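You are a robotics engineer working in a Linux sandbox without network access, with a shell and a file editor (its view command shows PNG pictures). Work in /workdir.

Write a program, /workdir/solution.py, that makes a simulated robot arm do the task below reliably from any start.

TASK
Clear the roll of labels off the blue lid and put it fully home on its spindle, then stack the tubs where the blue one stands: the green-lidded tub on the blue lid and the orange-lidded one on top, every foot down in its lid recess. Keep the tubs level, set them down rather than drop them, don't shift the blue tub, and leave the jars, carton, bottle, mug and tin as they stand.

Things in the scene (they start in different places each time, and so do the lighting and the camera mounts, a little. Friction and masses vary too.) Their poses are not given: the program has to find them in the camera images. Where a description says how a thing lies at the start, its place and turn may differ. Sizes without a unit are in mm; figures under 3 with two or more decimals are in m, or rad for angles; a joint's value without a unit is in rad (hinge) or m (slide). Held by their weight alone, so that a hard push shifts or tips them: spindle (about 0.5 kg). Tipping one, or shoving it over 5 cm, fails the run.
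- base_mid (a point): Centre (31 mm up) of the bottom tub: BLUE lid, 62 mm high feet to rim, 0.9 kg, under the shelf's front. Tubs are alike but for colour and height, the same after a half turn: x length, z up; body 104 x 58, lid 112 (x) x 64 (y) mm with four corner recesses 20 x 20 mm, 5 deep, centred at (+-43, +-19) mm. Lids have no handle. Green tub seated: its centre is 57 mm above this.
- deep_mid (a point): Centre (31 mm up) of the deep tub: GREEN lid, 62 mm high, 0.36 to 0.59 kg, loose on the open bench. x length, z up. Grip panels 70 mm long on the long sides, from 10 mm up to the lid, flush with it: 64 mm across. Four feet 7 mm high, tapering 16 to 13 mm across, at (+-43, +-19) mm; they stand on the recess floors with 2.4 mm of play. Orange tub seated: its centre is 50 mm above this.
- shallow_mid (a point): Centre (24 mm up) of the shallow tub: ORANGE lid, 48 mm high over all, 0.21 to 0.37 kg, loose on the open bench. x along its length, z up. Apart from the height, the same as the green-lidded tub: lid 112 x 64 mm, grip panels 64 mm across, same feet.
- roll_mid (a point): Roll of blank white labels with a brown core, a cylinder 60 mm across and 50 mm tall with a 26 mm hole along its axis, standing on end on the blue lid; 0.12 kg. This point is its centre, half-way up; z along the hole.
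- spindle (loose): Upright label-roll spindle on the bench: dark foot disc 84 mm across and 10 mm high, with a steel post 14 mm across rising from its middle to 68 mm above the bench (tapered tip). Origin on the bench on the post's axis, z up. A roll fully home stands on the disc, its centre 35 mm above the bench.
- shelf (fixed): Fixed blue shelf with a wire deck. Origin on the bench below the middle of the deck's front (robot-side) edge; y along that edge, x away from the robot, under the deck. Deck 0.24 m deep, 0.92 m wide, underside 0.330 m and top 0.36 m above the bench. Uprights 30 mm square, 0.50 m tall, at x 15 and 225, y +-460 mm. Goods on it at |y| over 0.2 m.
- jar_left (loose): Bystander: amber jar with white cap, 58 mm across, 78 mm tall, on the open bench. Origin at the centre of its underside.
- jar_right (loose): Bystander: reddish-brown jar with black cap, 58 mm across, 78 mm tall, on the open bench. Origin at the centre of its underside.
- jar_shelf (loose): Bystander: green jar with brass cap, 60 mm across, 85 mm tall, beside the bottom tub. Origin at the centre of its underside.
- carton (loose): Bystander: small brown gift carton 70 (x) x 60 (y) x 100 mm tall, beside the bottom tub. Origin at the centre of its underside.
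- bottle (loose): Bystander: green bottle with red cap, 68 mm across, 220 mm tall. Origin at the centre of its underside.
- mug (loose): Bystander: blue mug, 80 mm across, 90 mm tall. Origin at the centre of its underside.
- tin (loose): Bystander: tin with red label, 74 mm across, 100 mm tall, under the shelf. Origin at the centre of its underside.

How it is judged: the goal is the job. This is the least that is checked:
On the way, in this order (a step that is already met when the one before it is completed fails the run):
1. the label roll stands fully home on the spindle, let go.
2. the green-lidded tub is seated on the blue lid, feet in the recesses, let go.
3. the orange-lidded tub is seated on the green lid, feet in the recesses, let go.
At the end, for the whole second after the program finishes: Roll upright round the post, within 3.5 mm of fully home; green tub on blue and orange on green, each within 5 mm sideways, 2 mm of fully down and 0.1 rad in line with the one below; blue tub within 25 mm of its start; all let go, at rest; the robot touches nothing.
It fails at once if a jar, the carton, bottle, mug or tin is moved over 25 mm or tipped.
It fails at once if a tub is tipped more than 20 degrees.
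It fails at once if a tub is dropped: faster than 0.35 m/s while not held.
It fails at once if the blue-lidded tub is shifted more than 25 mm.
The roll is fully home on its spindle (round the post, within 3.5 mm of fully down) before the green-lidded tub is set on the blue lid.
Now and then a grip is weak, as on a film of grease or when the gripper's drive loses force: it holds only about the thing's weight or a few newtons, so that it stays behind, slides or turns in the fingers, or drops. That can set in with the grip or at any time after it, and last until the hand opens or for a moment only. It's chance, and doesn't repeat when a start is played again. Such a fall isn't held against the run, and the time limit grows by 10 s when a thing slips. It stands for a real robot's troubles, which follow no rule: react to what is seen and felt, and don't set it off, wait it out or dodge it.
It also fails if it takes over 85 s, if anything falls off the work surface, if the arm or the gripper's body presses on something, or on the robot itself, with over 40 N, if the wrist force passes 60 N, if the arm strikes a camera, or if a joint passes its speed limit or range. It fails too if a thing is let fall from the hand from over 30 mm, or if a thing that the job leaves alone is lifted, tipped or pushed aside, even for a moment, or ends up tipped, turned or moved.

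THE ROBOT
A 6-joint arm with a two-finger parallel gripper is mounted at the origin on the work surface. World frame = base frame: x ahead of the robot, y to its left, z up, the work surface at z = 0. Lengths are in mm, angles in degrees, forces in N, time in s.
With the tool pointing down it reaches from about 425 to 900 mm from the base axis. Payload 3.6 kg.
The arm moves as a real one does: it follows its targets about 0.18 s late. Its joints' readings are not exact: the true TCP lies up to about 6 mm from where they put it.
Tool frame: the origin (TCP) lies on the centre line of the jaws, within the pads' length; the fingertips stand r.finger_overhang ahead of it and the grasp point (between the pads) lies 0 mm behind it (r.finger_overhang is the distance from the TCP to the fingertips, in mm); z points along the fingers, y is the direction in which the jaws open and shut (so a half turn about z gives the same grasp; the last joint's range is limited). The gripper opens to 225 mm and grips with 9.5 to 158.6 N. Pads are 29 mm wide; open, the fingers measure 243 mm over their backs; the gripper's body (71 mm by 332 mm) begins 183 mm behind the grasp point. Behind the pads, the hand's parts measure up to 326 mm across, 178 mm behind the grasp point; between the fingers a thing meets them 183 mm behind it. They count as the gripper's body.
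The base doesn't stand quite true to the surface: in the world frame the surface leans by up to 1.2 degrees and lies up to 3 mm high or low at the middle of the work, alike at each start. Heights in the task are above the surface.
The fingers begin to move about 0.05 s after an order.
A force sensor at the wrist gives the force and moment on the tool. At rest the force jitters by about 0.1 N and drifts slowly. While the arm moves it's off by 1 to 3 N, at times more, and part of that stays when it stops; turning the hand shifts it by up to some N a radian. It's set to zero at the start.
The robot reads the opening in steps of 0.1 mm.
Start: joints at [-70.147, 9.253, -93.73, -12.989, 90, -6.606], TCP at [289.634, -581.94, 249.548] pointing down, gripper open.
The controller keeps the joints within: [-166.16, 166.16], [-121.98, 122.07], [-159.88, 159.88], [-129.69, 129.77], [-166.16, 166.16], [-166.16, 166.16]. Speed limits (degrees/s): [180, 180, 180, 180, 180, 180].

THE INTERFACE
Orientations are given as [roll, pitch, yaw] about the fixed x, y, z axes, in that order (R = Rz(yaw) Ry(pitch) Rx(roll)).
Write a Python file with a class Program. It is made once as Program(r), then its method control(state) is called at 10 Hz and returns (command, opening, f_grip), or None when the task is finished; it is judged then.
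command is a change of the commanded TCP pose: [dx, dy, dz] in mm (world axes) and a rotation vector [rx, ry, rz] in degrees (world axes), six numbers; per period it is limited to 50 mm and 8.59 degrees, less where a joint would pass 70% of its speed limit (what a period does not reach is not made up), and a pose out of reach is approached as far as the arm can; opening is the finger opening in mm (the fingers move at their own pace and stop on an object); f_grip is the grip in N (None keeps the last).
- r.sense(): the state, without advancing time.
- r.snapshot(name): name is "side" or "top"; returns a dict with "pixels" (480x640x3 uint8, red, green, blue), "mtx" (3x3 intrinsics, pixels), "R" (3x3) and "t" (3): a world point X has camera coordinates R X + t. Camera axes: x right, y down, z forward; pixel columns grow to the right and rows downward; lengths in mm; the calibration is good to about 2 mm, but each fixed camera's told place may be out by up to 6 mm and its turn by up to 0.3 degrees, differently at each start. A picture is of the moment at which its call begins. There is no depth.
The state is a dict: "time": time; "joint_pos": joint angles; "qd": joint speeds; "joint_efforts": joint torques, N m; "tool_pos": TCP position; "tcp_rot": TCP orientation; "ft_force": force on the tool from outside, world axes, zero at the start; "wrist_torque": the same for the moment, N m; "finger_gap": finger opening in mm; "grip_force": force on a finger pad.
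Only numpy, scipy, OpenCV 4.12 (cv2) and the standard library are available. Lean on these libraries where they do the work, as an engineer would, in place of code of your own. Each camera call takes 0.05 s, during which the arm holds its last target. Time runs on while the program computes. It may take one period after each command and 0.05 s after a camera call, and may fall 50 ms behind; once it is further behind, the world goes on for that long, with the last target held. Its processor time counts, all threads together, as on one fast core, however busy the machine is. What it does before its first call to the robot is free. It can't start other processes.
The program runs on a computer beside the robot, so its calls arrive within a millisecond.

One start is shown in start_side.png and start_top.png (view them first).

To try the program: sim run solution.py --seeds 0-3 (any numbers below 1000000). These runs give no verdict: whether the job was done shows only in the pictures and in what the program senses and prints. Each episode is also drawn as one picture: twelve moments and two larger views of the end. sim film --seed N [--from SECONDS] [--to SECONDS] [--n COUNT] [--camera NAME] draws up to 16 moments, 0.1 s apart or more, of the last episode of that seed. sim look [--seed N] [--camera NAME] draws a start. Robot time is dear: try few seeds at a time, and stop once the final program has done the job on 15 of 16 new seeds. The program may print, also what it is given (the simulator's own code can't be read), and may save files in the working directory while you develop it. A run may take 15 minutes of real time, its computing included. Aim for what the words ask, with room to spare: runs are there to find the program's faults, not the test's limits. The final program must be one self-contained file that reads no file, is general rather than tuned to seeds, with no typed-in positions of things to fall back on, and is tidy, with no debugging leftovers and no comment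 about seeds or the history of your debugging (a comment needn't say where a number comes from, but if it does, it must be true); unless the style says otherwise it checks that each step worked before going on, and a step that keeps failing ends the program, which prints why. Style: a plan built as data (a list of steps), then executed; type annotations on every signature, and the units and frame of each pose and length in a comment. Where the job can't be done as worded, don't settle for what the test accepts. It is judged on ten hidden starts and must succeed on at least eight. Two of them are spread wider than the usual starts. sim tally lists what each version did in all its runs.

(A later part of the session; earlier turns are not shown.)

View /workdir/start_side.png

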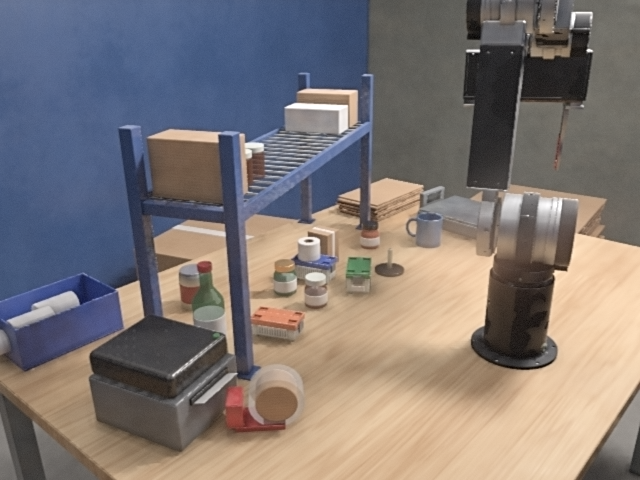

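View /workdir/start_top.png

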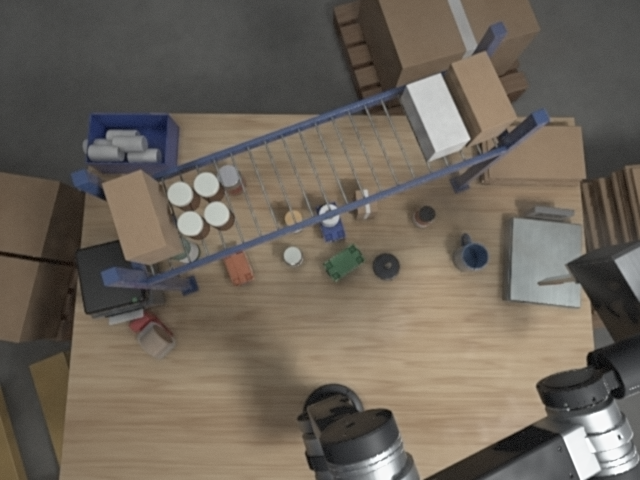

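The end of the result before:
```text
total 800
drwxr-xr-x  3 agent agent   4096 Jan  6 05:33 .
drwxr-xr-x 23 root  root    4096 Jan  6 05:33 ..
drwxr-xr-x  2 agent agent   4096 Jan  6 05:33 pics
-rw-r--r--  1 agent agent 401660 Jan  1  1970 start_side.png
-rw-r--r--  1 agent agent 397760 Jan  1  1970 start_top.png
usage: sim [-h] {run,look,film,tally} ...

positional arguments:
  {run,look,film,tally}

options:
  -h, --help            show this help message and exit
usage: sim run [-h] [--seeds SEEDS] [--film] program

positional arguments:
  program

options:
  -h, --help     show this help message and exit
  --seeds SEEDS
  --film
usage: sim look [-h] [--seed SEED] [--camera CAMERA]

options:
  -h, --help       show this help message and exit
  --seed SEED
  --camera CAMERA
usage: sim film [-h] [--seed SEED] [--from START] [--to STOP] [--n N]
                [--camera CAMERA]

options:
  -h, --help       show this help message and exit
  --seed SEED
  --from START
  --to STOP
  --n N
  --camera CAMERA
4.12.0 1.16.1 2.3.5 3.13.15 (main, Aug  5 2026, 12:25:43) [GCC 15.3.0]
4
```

```bash
cd /workdir; mkdir -p dev data; cat > dev/probe.py <<'E'
import numpy as np, pickle, os, glob
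class Program:
    def __init__(s, r):
        s.r=r
        d={n:[r.snapshot(n) for _ in range(2)] for n in ("side","top")}
        d['state']=r.sense(); d['fo']=r.finger_overhang
        k=len(glob.glob('/workdir/data/s*.pkl'))
        pickle.dump(d,open('/workdir/data/s%03d.pkl'%k,'wb'))
        print(k, [a for a in dir(r) if not a.startswith('_')], r.finger_overhang, d['state'])
        for n in ("side","top"): print({k:v for k,v in d[n][0].items() if k!='pixels'})
    def control(s, st): return None
E
time sim run dev/probe.py --seeds 0-1; ls data pics
```

```text
seed 0: ran (1.5 s)
  peaks (forces smoothed over 0.04 s; joint_speed as a share of its limit): {'wrist_N': 0.28, 'joint_speed': 0.0}
  printed:
    0 ['PlanningError', 'finger_overhang', 'sense', 'snapshot'] 11.0 {'time': 0.2, 'joint_pos': array([-70.14710053,   9.27261653, -93.75326672, -12.97321344,
            90.00026609,  -6.60614091]), 'qd': array([ 0.04819982,  0.04489999, -0.05500251, -0.06688402,  0.07064831,
            0.06369166]), 'joint_efforts': array([-3.55912498e-01, -5.03698537e+01,  4.08416238e+01, -1.10540493e+01,
           -2.39285236e-02, -3.17656545e-02]), 'tool_pos': array([ 289.53485633, -581.65960626,  249.03138595]), 'tcp_rot': array([-1.79993676e+02,  5.22894867e-02, -6.35409569e+01]), 'ft_force': array([-0.12088662, -0.08179265,  0.14302118]), 'wrist_torque': array([-0.00487054,  0.01487676,  0.00169223]), 'grip_force': 0.0, 'finger_gap': 224.856}
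    {'mtx': array([[609.42725277,   0.        , 315.13093367],
           [  0.        , 609.42725277, 253.66934674],
           [  0.        ,   0.        ,   1.        ]]), 'R': array([[-0.74655544, -0.66514314, -0.01547834],
           [-0.26299474,  0.31639471, -0.9114429 ],
           [ 0.61113725, -0.67637193, -0.41113534]]), 't': array([ 429.80808383,  185.69335928, 1363.25652699])}
    {'mtx': array([[416.60316789,   0.        , 319.61592566],
           [  0.        , 416.60316789, 238.21214725],
           [  0.        ,   0.        ,   1.        ]]), 'R': array([[ 0.01099465, -0.99986561, -0.01216053],
           [-0.98925026, -0.00910287, -0.14594881],
           [ 0.1458185 ,  0.01363447, -0.9892174 ]]), 't': array([  47.51343606,  531.32128984, 1232.99816454])}
seed 1: ran (1.5 s)
  peaks (forces smoothed over 0.04 s; joint_speed as a share of its limit): {'wrist_N': 0.28, 'joint_speed': 0.0}
  printed:
    1 ['PlanningError', 'finger_overhang', 'sense', 'snapshot'] 11.0 {'time': 0.2, 'joint_pos': array([-70.14707761,   9.27279234, -93.75337553, -12.97375162,
            90.00044152,  -6.6062458 ]), 'qd': array([-0.02615714, -0.00213797, -0.03445105, -0.01738941,  0.01850174,
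            0.00800017]), 'joint_efforts': array([-4.01856019e-01, -5.03596065e+01,  4.08315676e+01, -1.10488193e+01,
           -5.57119546e-03, -1.54131260e-02]), 'tool_pos': array([ 289.53705125, -581.66152813,  249.03057063]), 'tcp_rot': array([-1.79993531e+02,  5.20174267e-02, -6.35408291e+01]), 'ft_force': array([-0.04567857, -0.10294418,  0.1682524 ]), 'wrist_torque': array([-0.00102569, -0.0001986 ,  0.00014373]), 'grip_force': 0.0, 'finger_gap': 224.856}
    {'mtx': array([[609.42725277,   0.        , 315.13093367],
           [  0.        , 609.42725277, 253.66934674],
           [  0.        ,   0.        ,   1.        ]]), 'R': array([[-0.7549724 , -0.65565071, -0.01178228],
           [-0.25846545,  0.31403612, -0.91355182],
           [ 0.60267097, -0.68666109, -0.40655165]]), 't': array([ 423.02345216,  193.27293536, 1354.41802374])}
    {'mtx': array([[416.60316789,   0.        , 319.61592566],
           [  0.        , 416.60316789, 238.21214725],
           [  0.        ,   0.        ,   1.        ]]), 'R': array([[ 0.01418156, -0.99982829,  0.01192791],
           [-0.98854292, -0.01581229, -0.15010952],
           [ 0.15027235, -0.00966246, -0.98859742]]), 't': array([  36.26805784,  533.74856144, 1214.12984393])}
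2 run
data:
s000.pkl
s001.pkl

pics:

real	0m4.557s
user	0m0.027s
sys	0m0.004s
```

```bash
cd /workdir; sim run dev/probe.py --seeds 2-23 | grep -c ran; ls data pics; cat > dev/mont.py <<'E'
import pickle,cv2,numpy as np,sys
def load(k): return pickle.load(open('/workdir/data/s%03d.pkl'%k,'rb'))
if __name__=='__main__':
  for n,box in (('top',(130,130,530,350)),('side',(130,170,530,390))):
    for j in range(2):
      ims=[]
      for k in range(12*j,12*j+12):
        im=load(k)[n][0]['pixels'][box[1]:box[3],box[0]:box[2],::-1].copy()
        im=cv2.resize(im,None,fx=1.5,fy=1.5,interpolation=cv2.INTER_CUBIC)
        cv2.putText(im,str(k),(5,20),0,.7,(0,0,255),2); ims.append(im)
      cv2.imwrite(f'/workdir/dev/m_{n}{j}.png',np.vstack([np.hstack(ims[i:i+3]) for i in range(0,12,3)]))
E
python3 dev/mont.py
```

View /workdir/dev/m_top0.png

View /workdir/dev/m_side0.png

View /workdir/dev/m_top1.png

View /workdir/dev/m_side1.png

```text
22
data:
s000.pkl
s001.pkl
s002.pkl
s003.pkl
s004.pkl
s005.pkl
s006.pkl
s007.pkl
s008.pkl
s009.pkl
s010.pkl
s011.pkl
s012.pkl
s013.pkl
s014.pkl
s015.pkl
s016.pkl
s017.pkl
s018.pkl
s019.pkl
s020.pkl
s021.pkl
s022.pkl
s023.pkl

pics:
```

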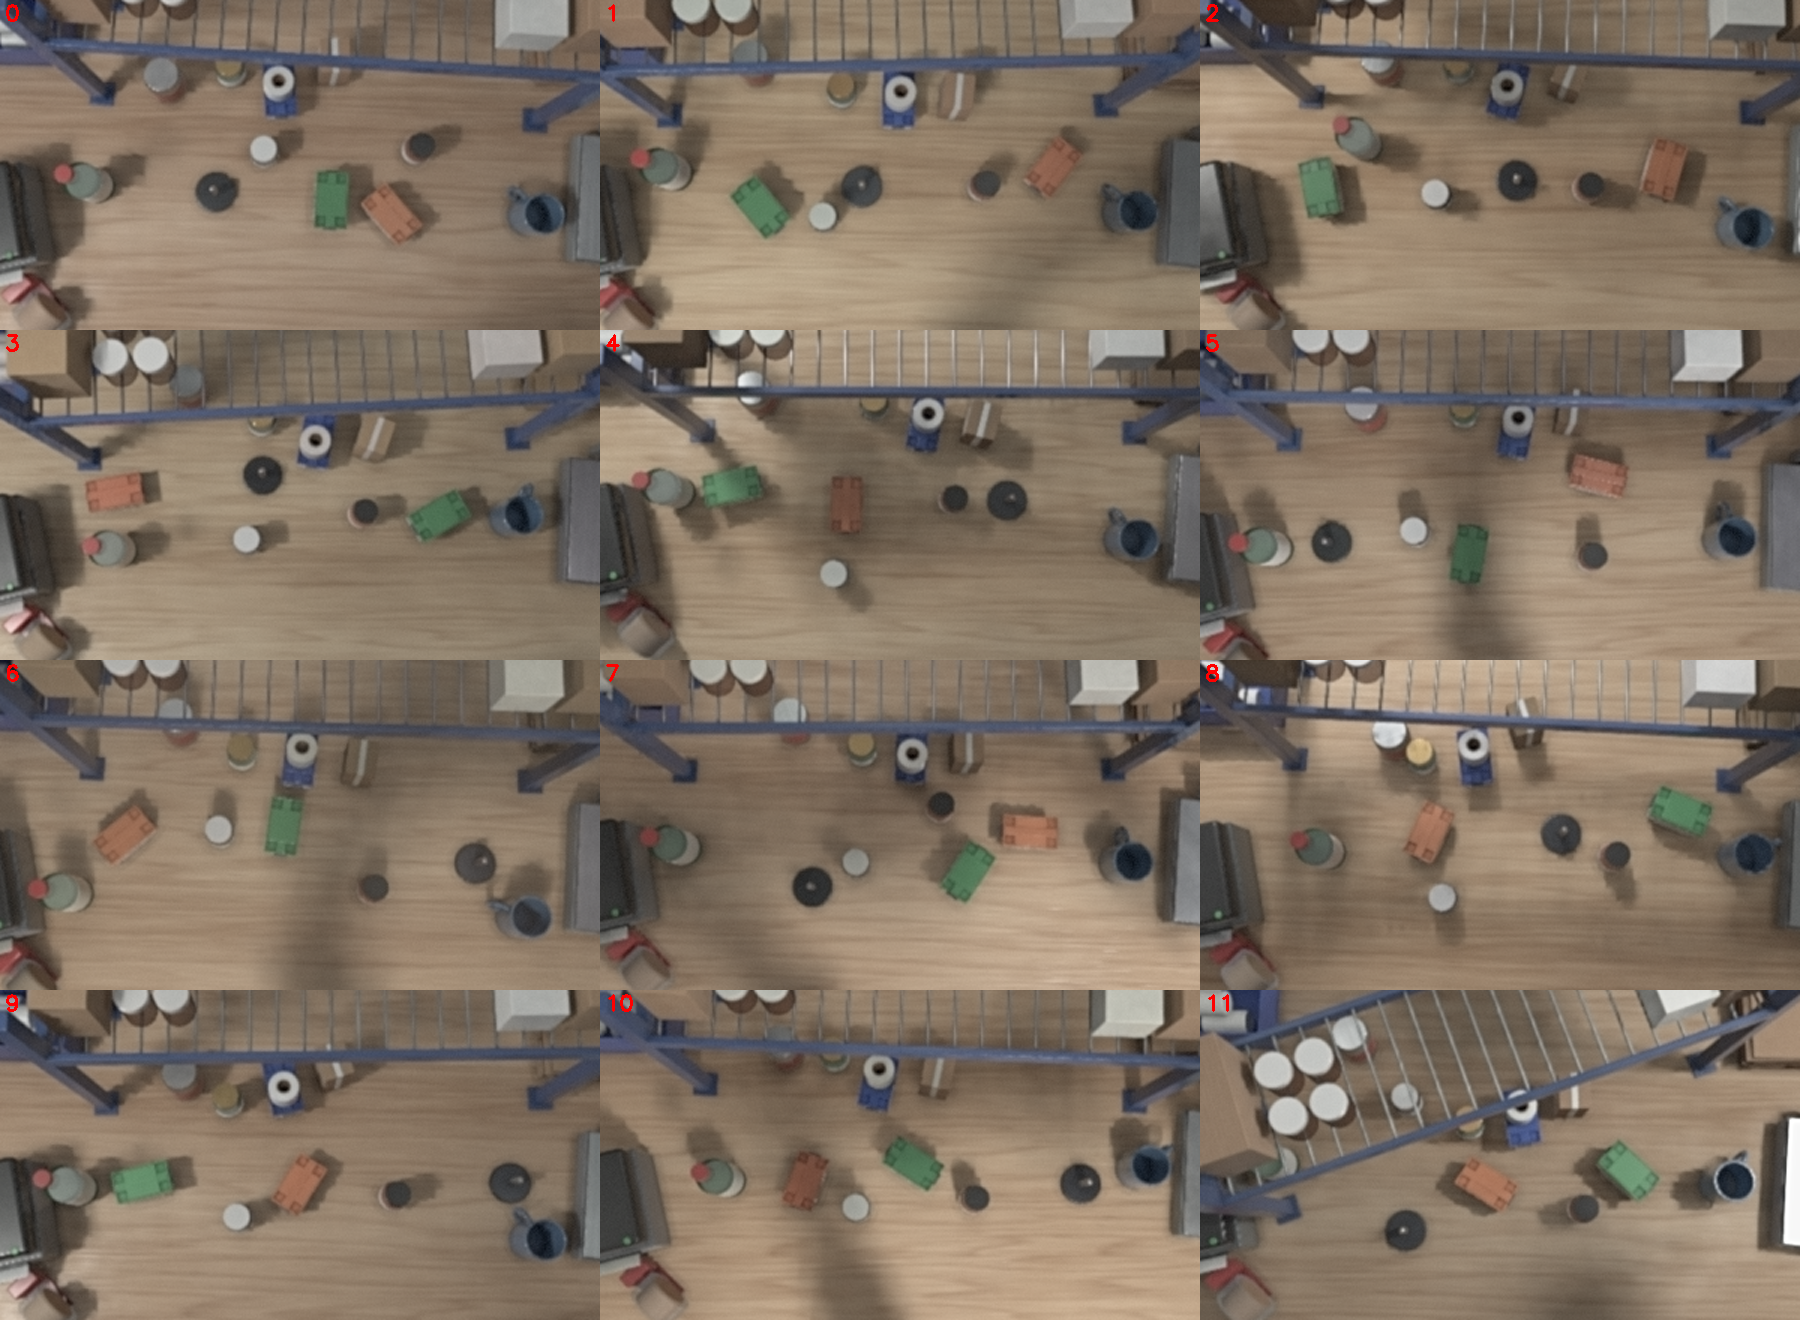

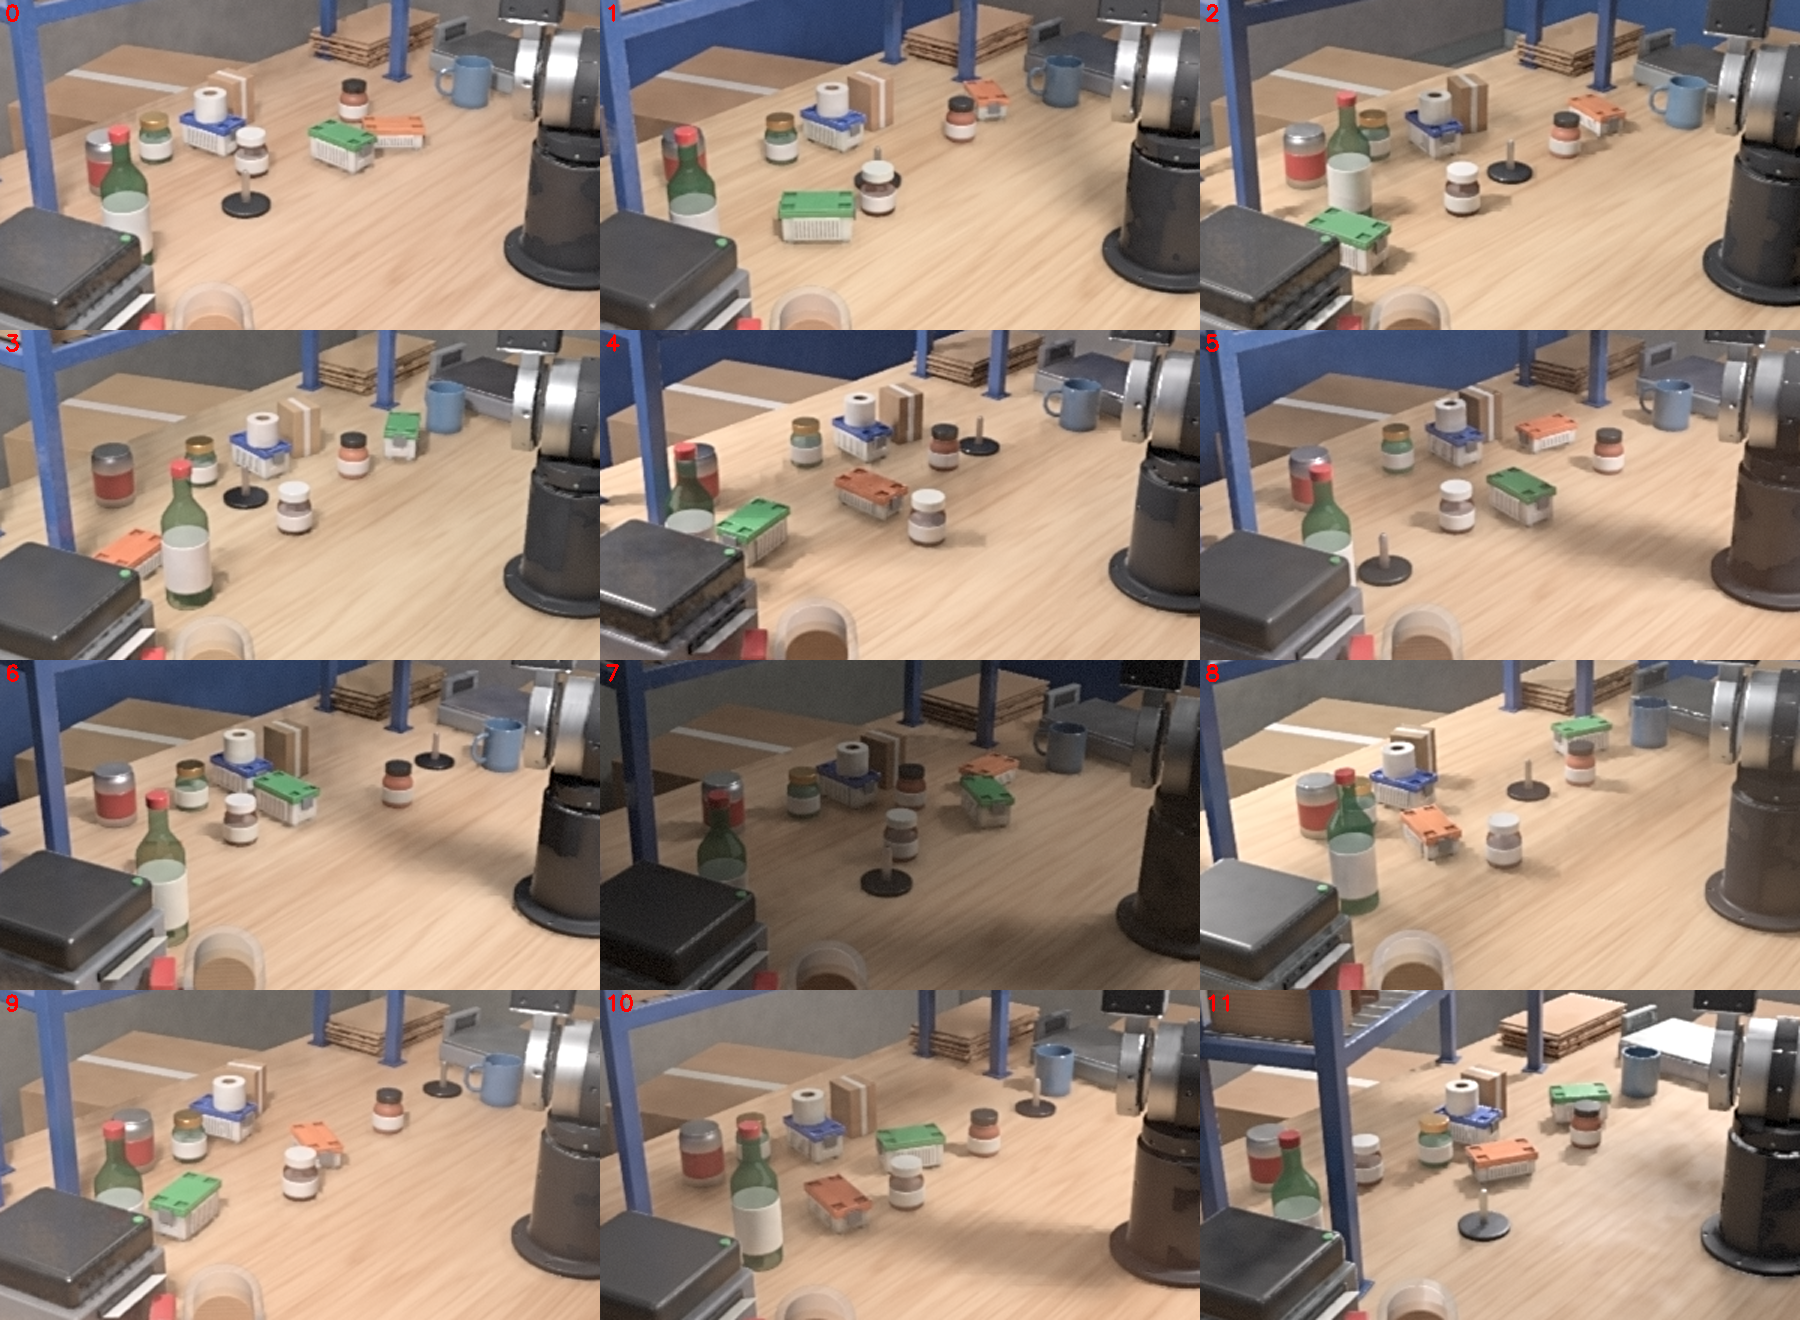

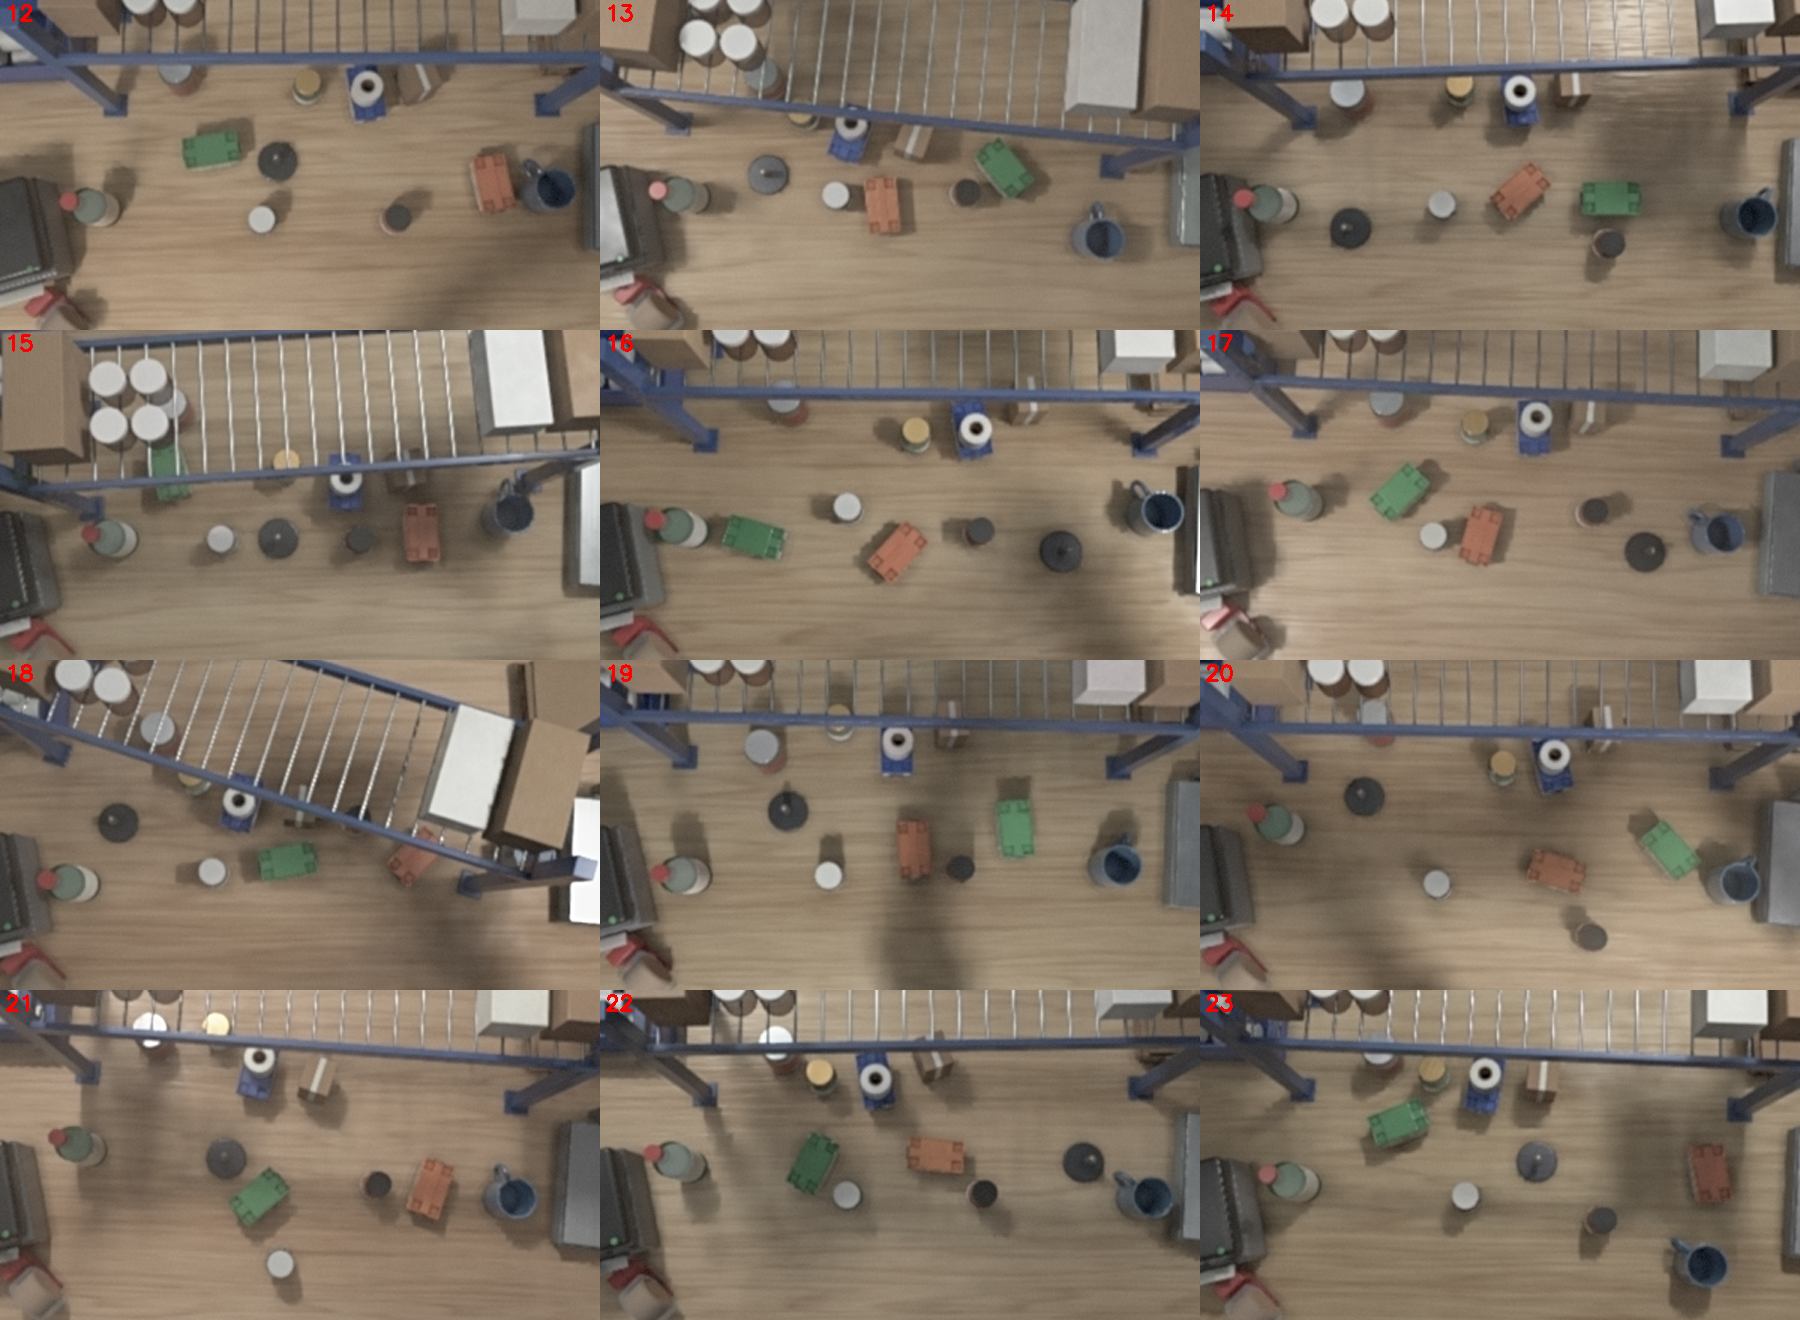

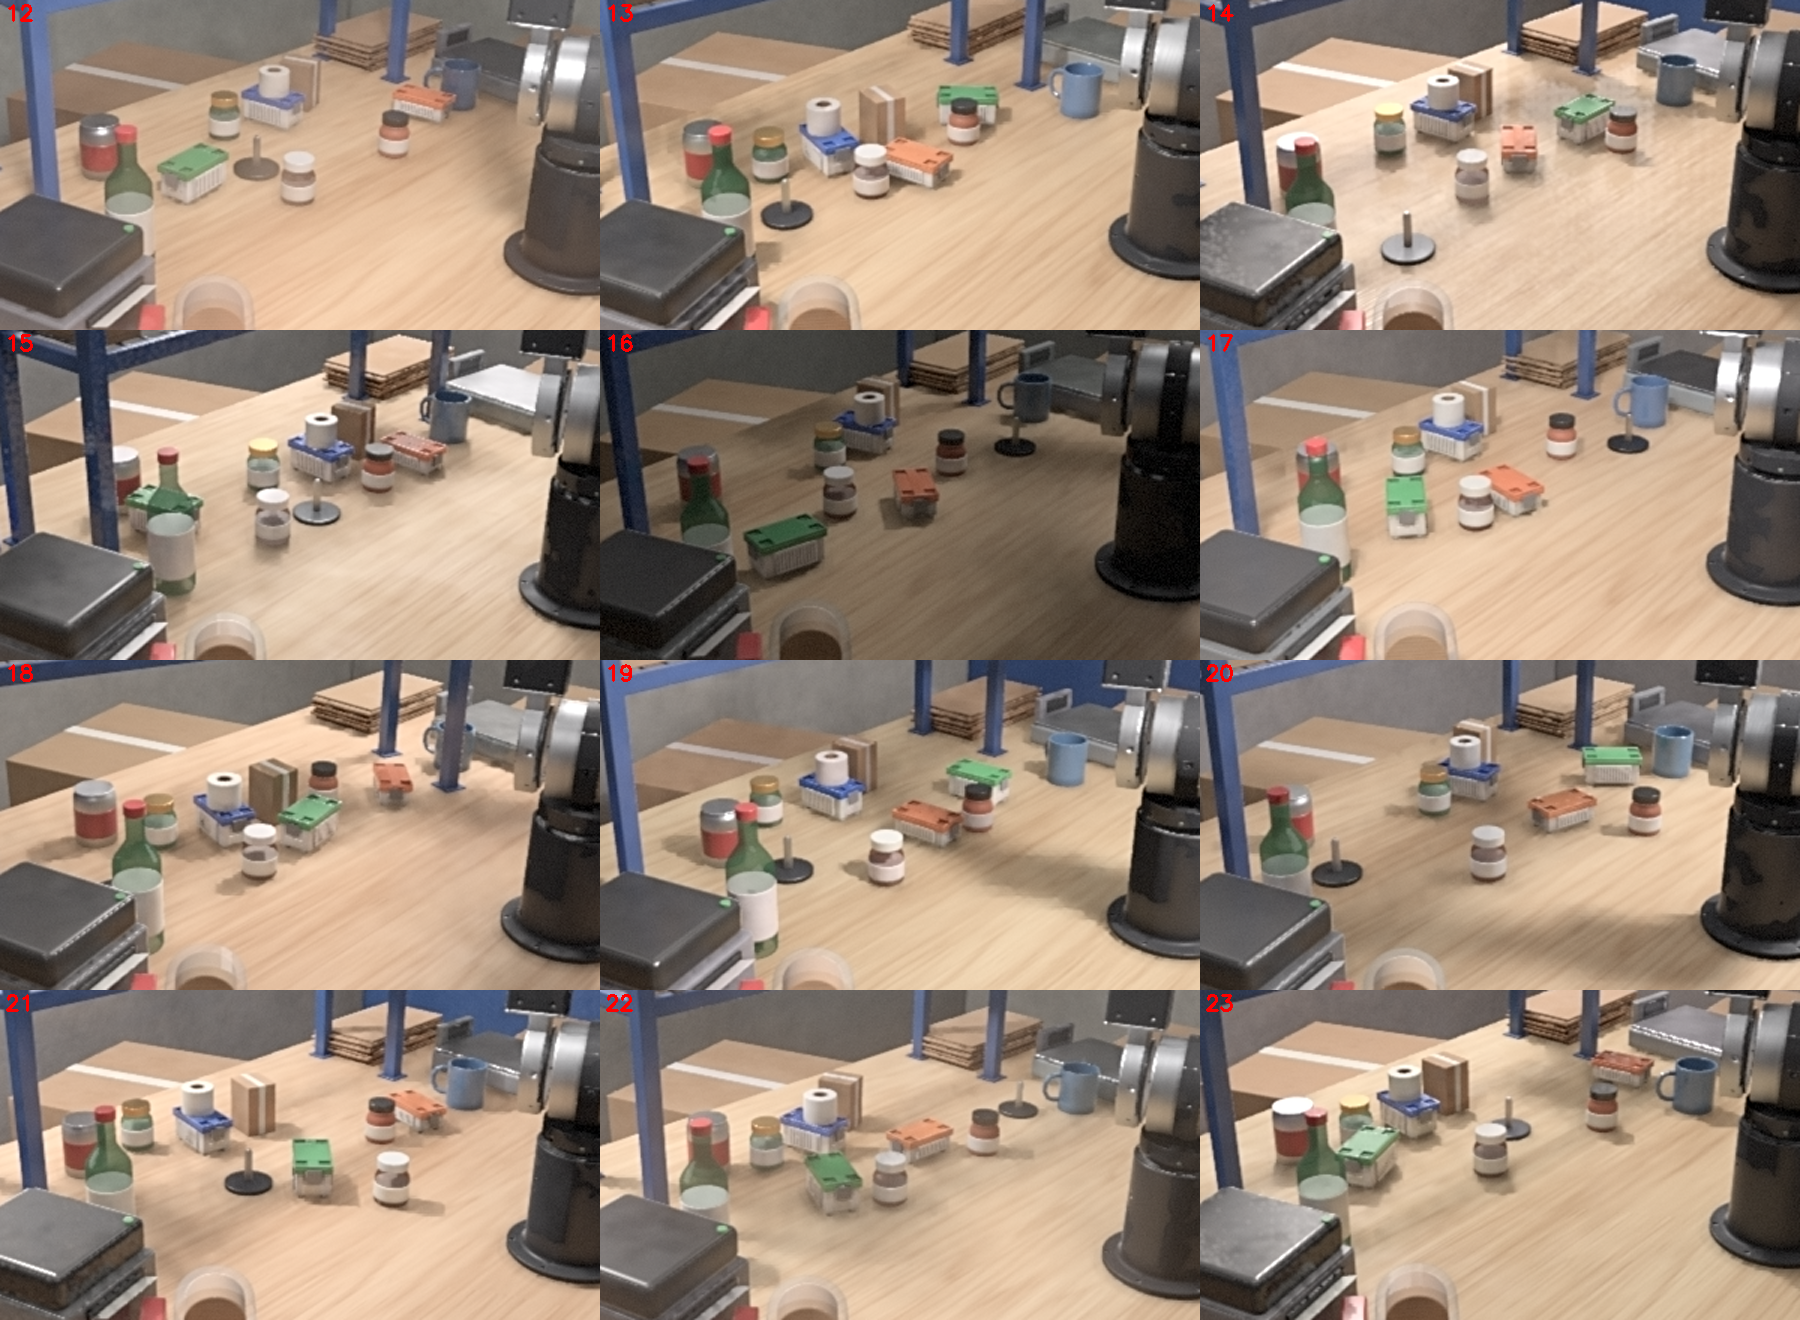

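```bash
cd /workdir; cat > dev/kin.py <<'E'
import numpy as np, pickle
from scipy.spatial.transform import Rotation as Ro
def P(yaw,tilt,roll=0): # tool down, tip swung outward by tilt
    return Ro.from_euler('z',yaw,degrees=True)*Ro.from_euler('y',-tilt,degrees=True)*Ro.from_euler('x',180+roll,degrees=True)
class Program:
    def __init__(s, r):
        s.r=r; st=r.sense(); s.p=st['tool_pos'].copy(); s.R=Ro.from_euler('xyz',st['tcp_rot'],degrees=True)
        s.w=[((400,-350,300),P(-40,0),225),((480,0,250),P(0,0),90),((560,0,200),P(0,30),90),((600,0,170),P(0,45),90),((520,0,170),P(0,45),30),((480,0,250),P(60,35),90),((480,100,250),P(-60,35),90),((480,0,250),P(0,0,25),225),((480,200,300),P(50,0),100)]
        s.log=[];s.snaps=[];s.n=0
    def control(s, st):
        s.log.append((st,s.p.copy(),s.R.as_matrix()))
        if not s.w:
            pickle.dump((s.log,s.snaps),open('/workdir/data/kin.pkl','wb')); return None
        p,R,o=s.w[0]; d=np.array(p)-s.p; rv=(R*s.R.inv()).as_rotvec(degrees=True)
        k=max(np.linalg.norm(d)/20,np.linalg.norm(rv)/4,1)
        if np.linalg.norm(d)+np.linalg.norm(rv)<1e-6:
            s.n+=1
            if s.n==10:
                s.snaps.append((st,s.r.snapshot('side'),s.r.snapshot('top'))); s.w.pop(0); s.n=0
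                print(np.round(st['joint_pos'],1),np.round(st['tool_pos']-s.p,2),np.round(st['ft_force'],2),st['finger_gap'])
        s.p=s.p+d/k; s.R=Ro.from_rotvec(rv/k,degrees=True)*s.R
        return np.r_[d/k,rv/k],o,None
E
sim run dev/kin.py --seeds 0; ls pics
```

```text
seed 0: ran (24.1 s)
  peaks (forces smoothed over 0.04 s; joint_speed as a share of its limit): {'wrist_N': 3.53, 'joint_speed': 0.66}
  printed:
    [ -49.3   -7.8 -102.5   -4.8   90.    -9.3] [ 0.04 -0.28  0.45] [-2.72  0.31 -0.29] 224.856
    [  -9.   -14.1 -115.7  -11.7   90.    -9. ] [-0.1  -0.29  0.29] [-6.8  -2.51 -0.04] 89.964
    [ -11.6   -2.4 -152.3  -89.    95.7  -10.1] [-0.59 -0.38  1.  ] [-5.86 -2.13 -2.48] 89.964
    [ -13.6   21.1 -159.8 -129.6   99.   -10.5] [-14.68  -3.72  26.58] [-5.1  -2.55 -2.92] 89.964
    [ -11.8   21.5 -159.8 -129.6   97.    -9.2] [63.06  1.57 21.41] [-5.06 -2.92 -3.04] 30.023999999999997
    [ -28.   -13.5 -120.8  -18.9  118.9  -87.5] [62.94  1.56 21.24] [-6.76 -7.96 -2.31] 89.964
    [  21.6   -5.9 -116.8  -25.2   61.4   80.7] [62.96  1.56 21.32] [ 0.05 -0.85 -2.6 ] 89.964
    [-22.    3.1 -92.1  10.4 110.1 -26.1] [62.93  1.5  21.32] [-6.61 -2.57  2.7 ] 224.856
    [ 15.4   3.2 -85.5   6.1  86.2 -34.4] [62.88  1.53 21.27] [-7.91 -7.85  0.68] 100.008
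seed 0 drawn, picture: /workdir/pics/film_25_0.png
1 run
film_25_0.png
```

View /workdir/pics/film_25_0.png

```bash
cd /workdir; cat > dev/v.py <<'E'
import pickle,cv2,numpy as np
log,sn=pickle.load(open('data/kin.pkl','rb'))
for j,n in ((1,'side'),(2,'top')):
    ims=[s[j]['pixels'][:,:,::-1] for s in sn]
    cv2.imwrite(f'dev/k_{n}.png',np.vstack([np.hstack(ims[i:i+3]) for i in (0,3,6)]))
E
python3 dev/v.py
```

View /workdir/dev/k_side.png

View /workdir/dev/k_top.png

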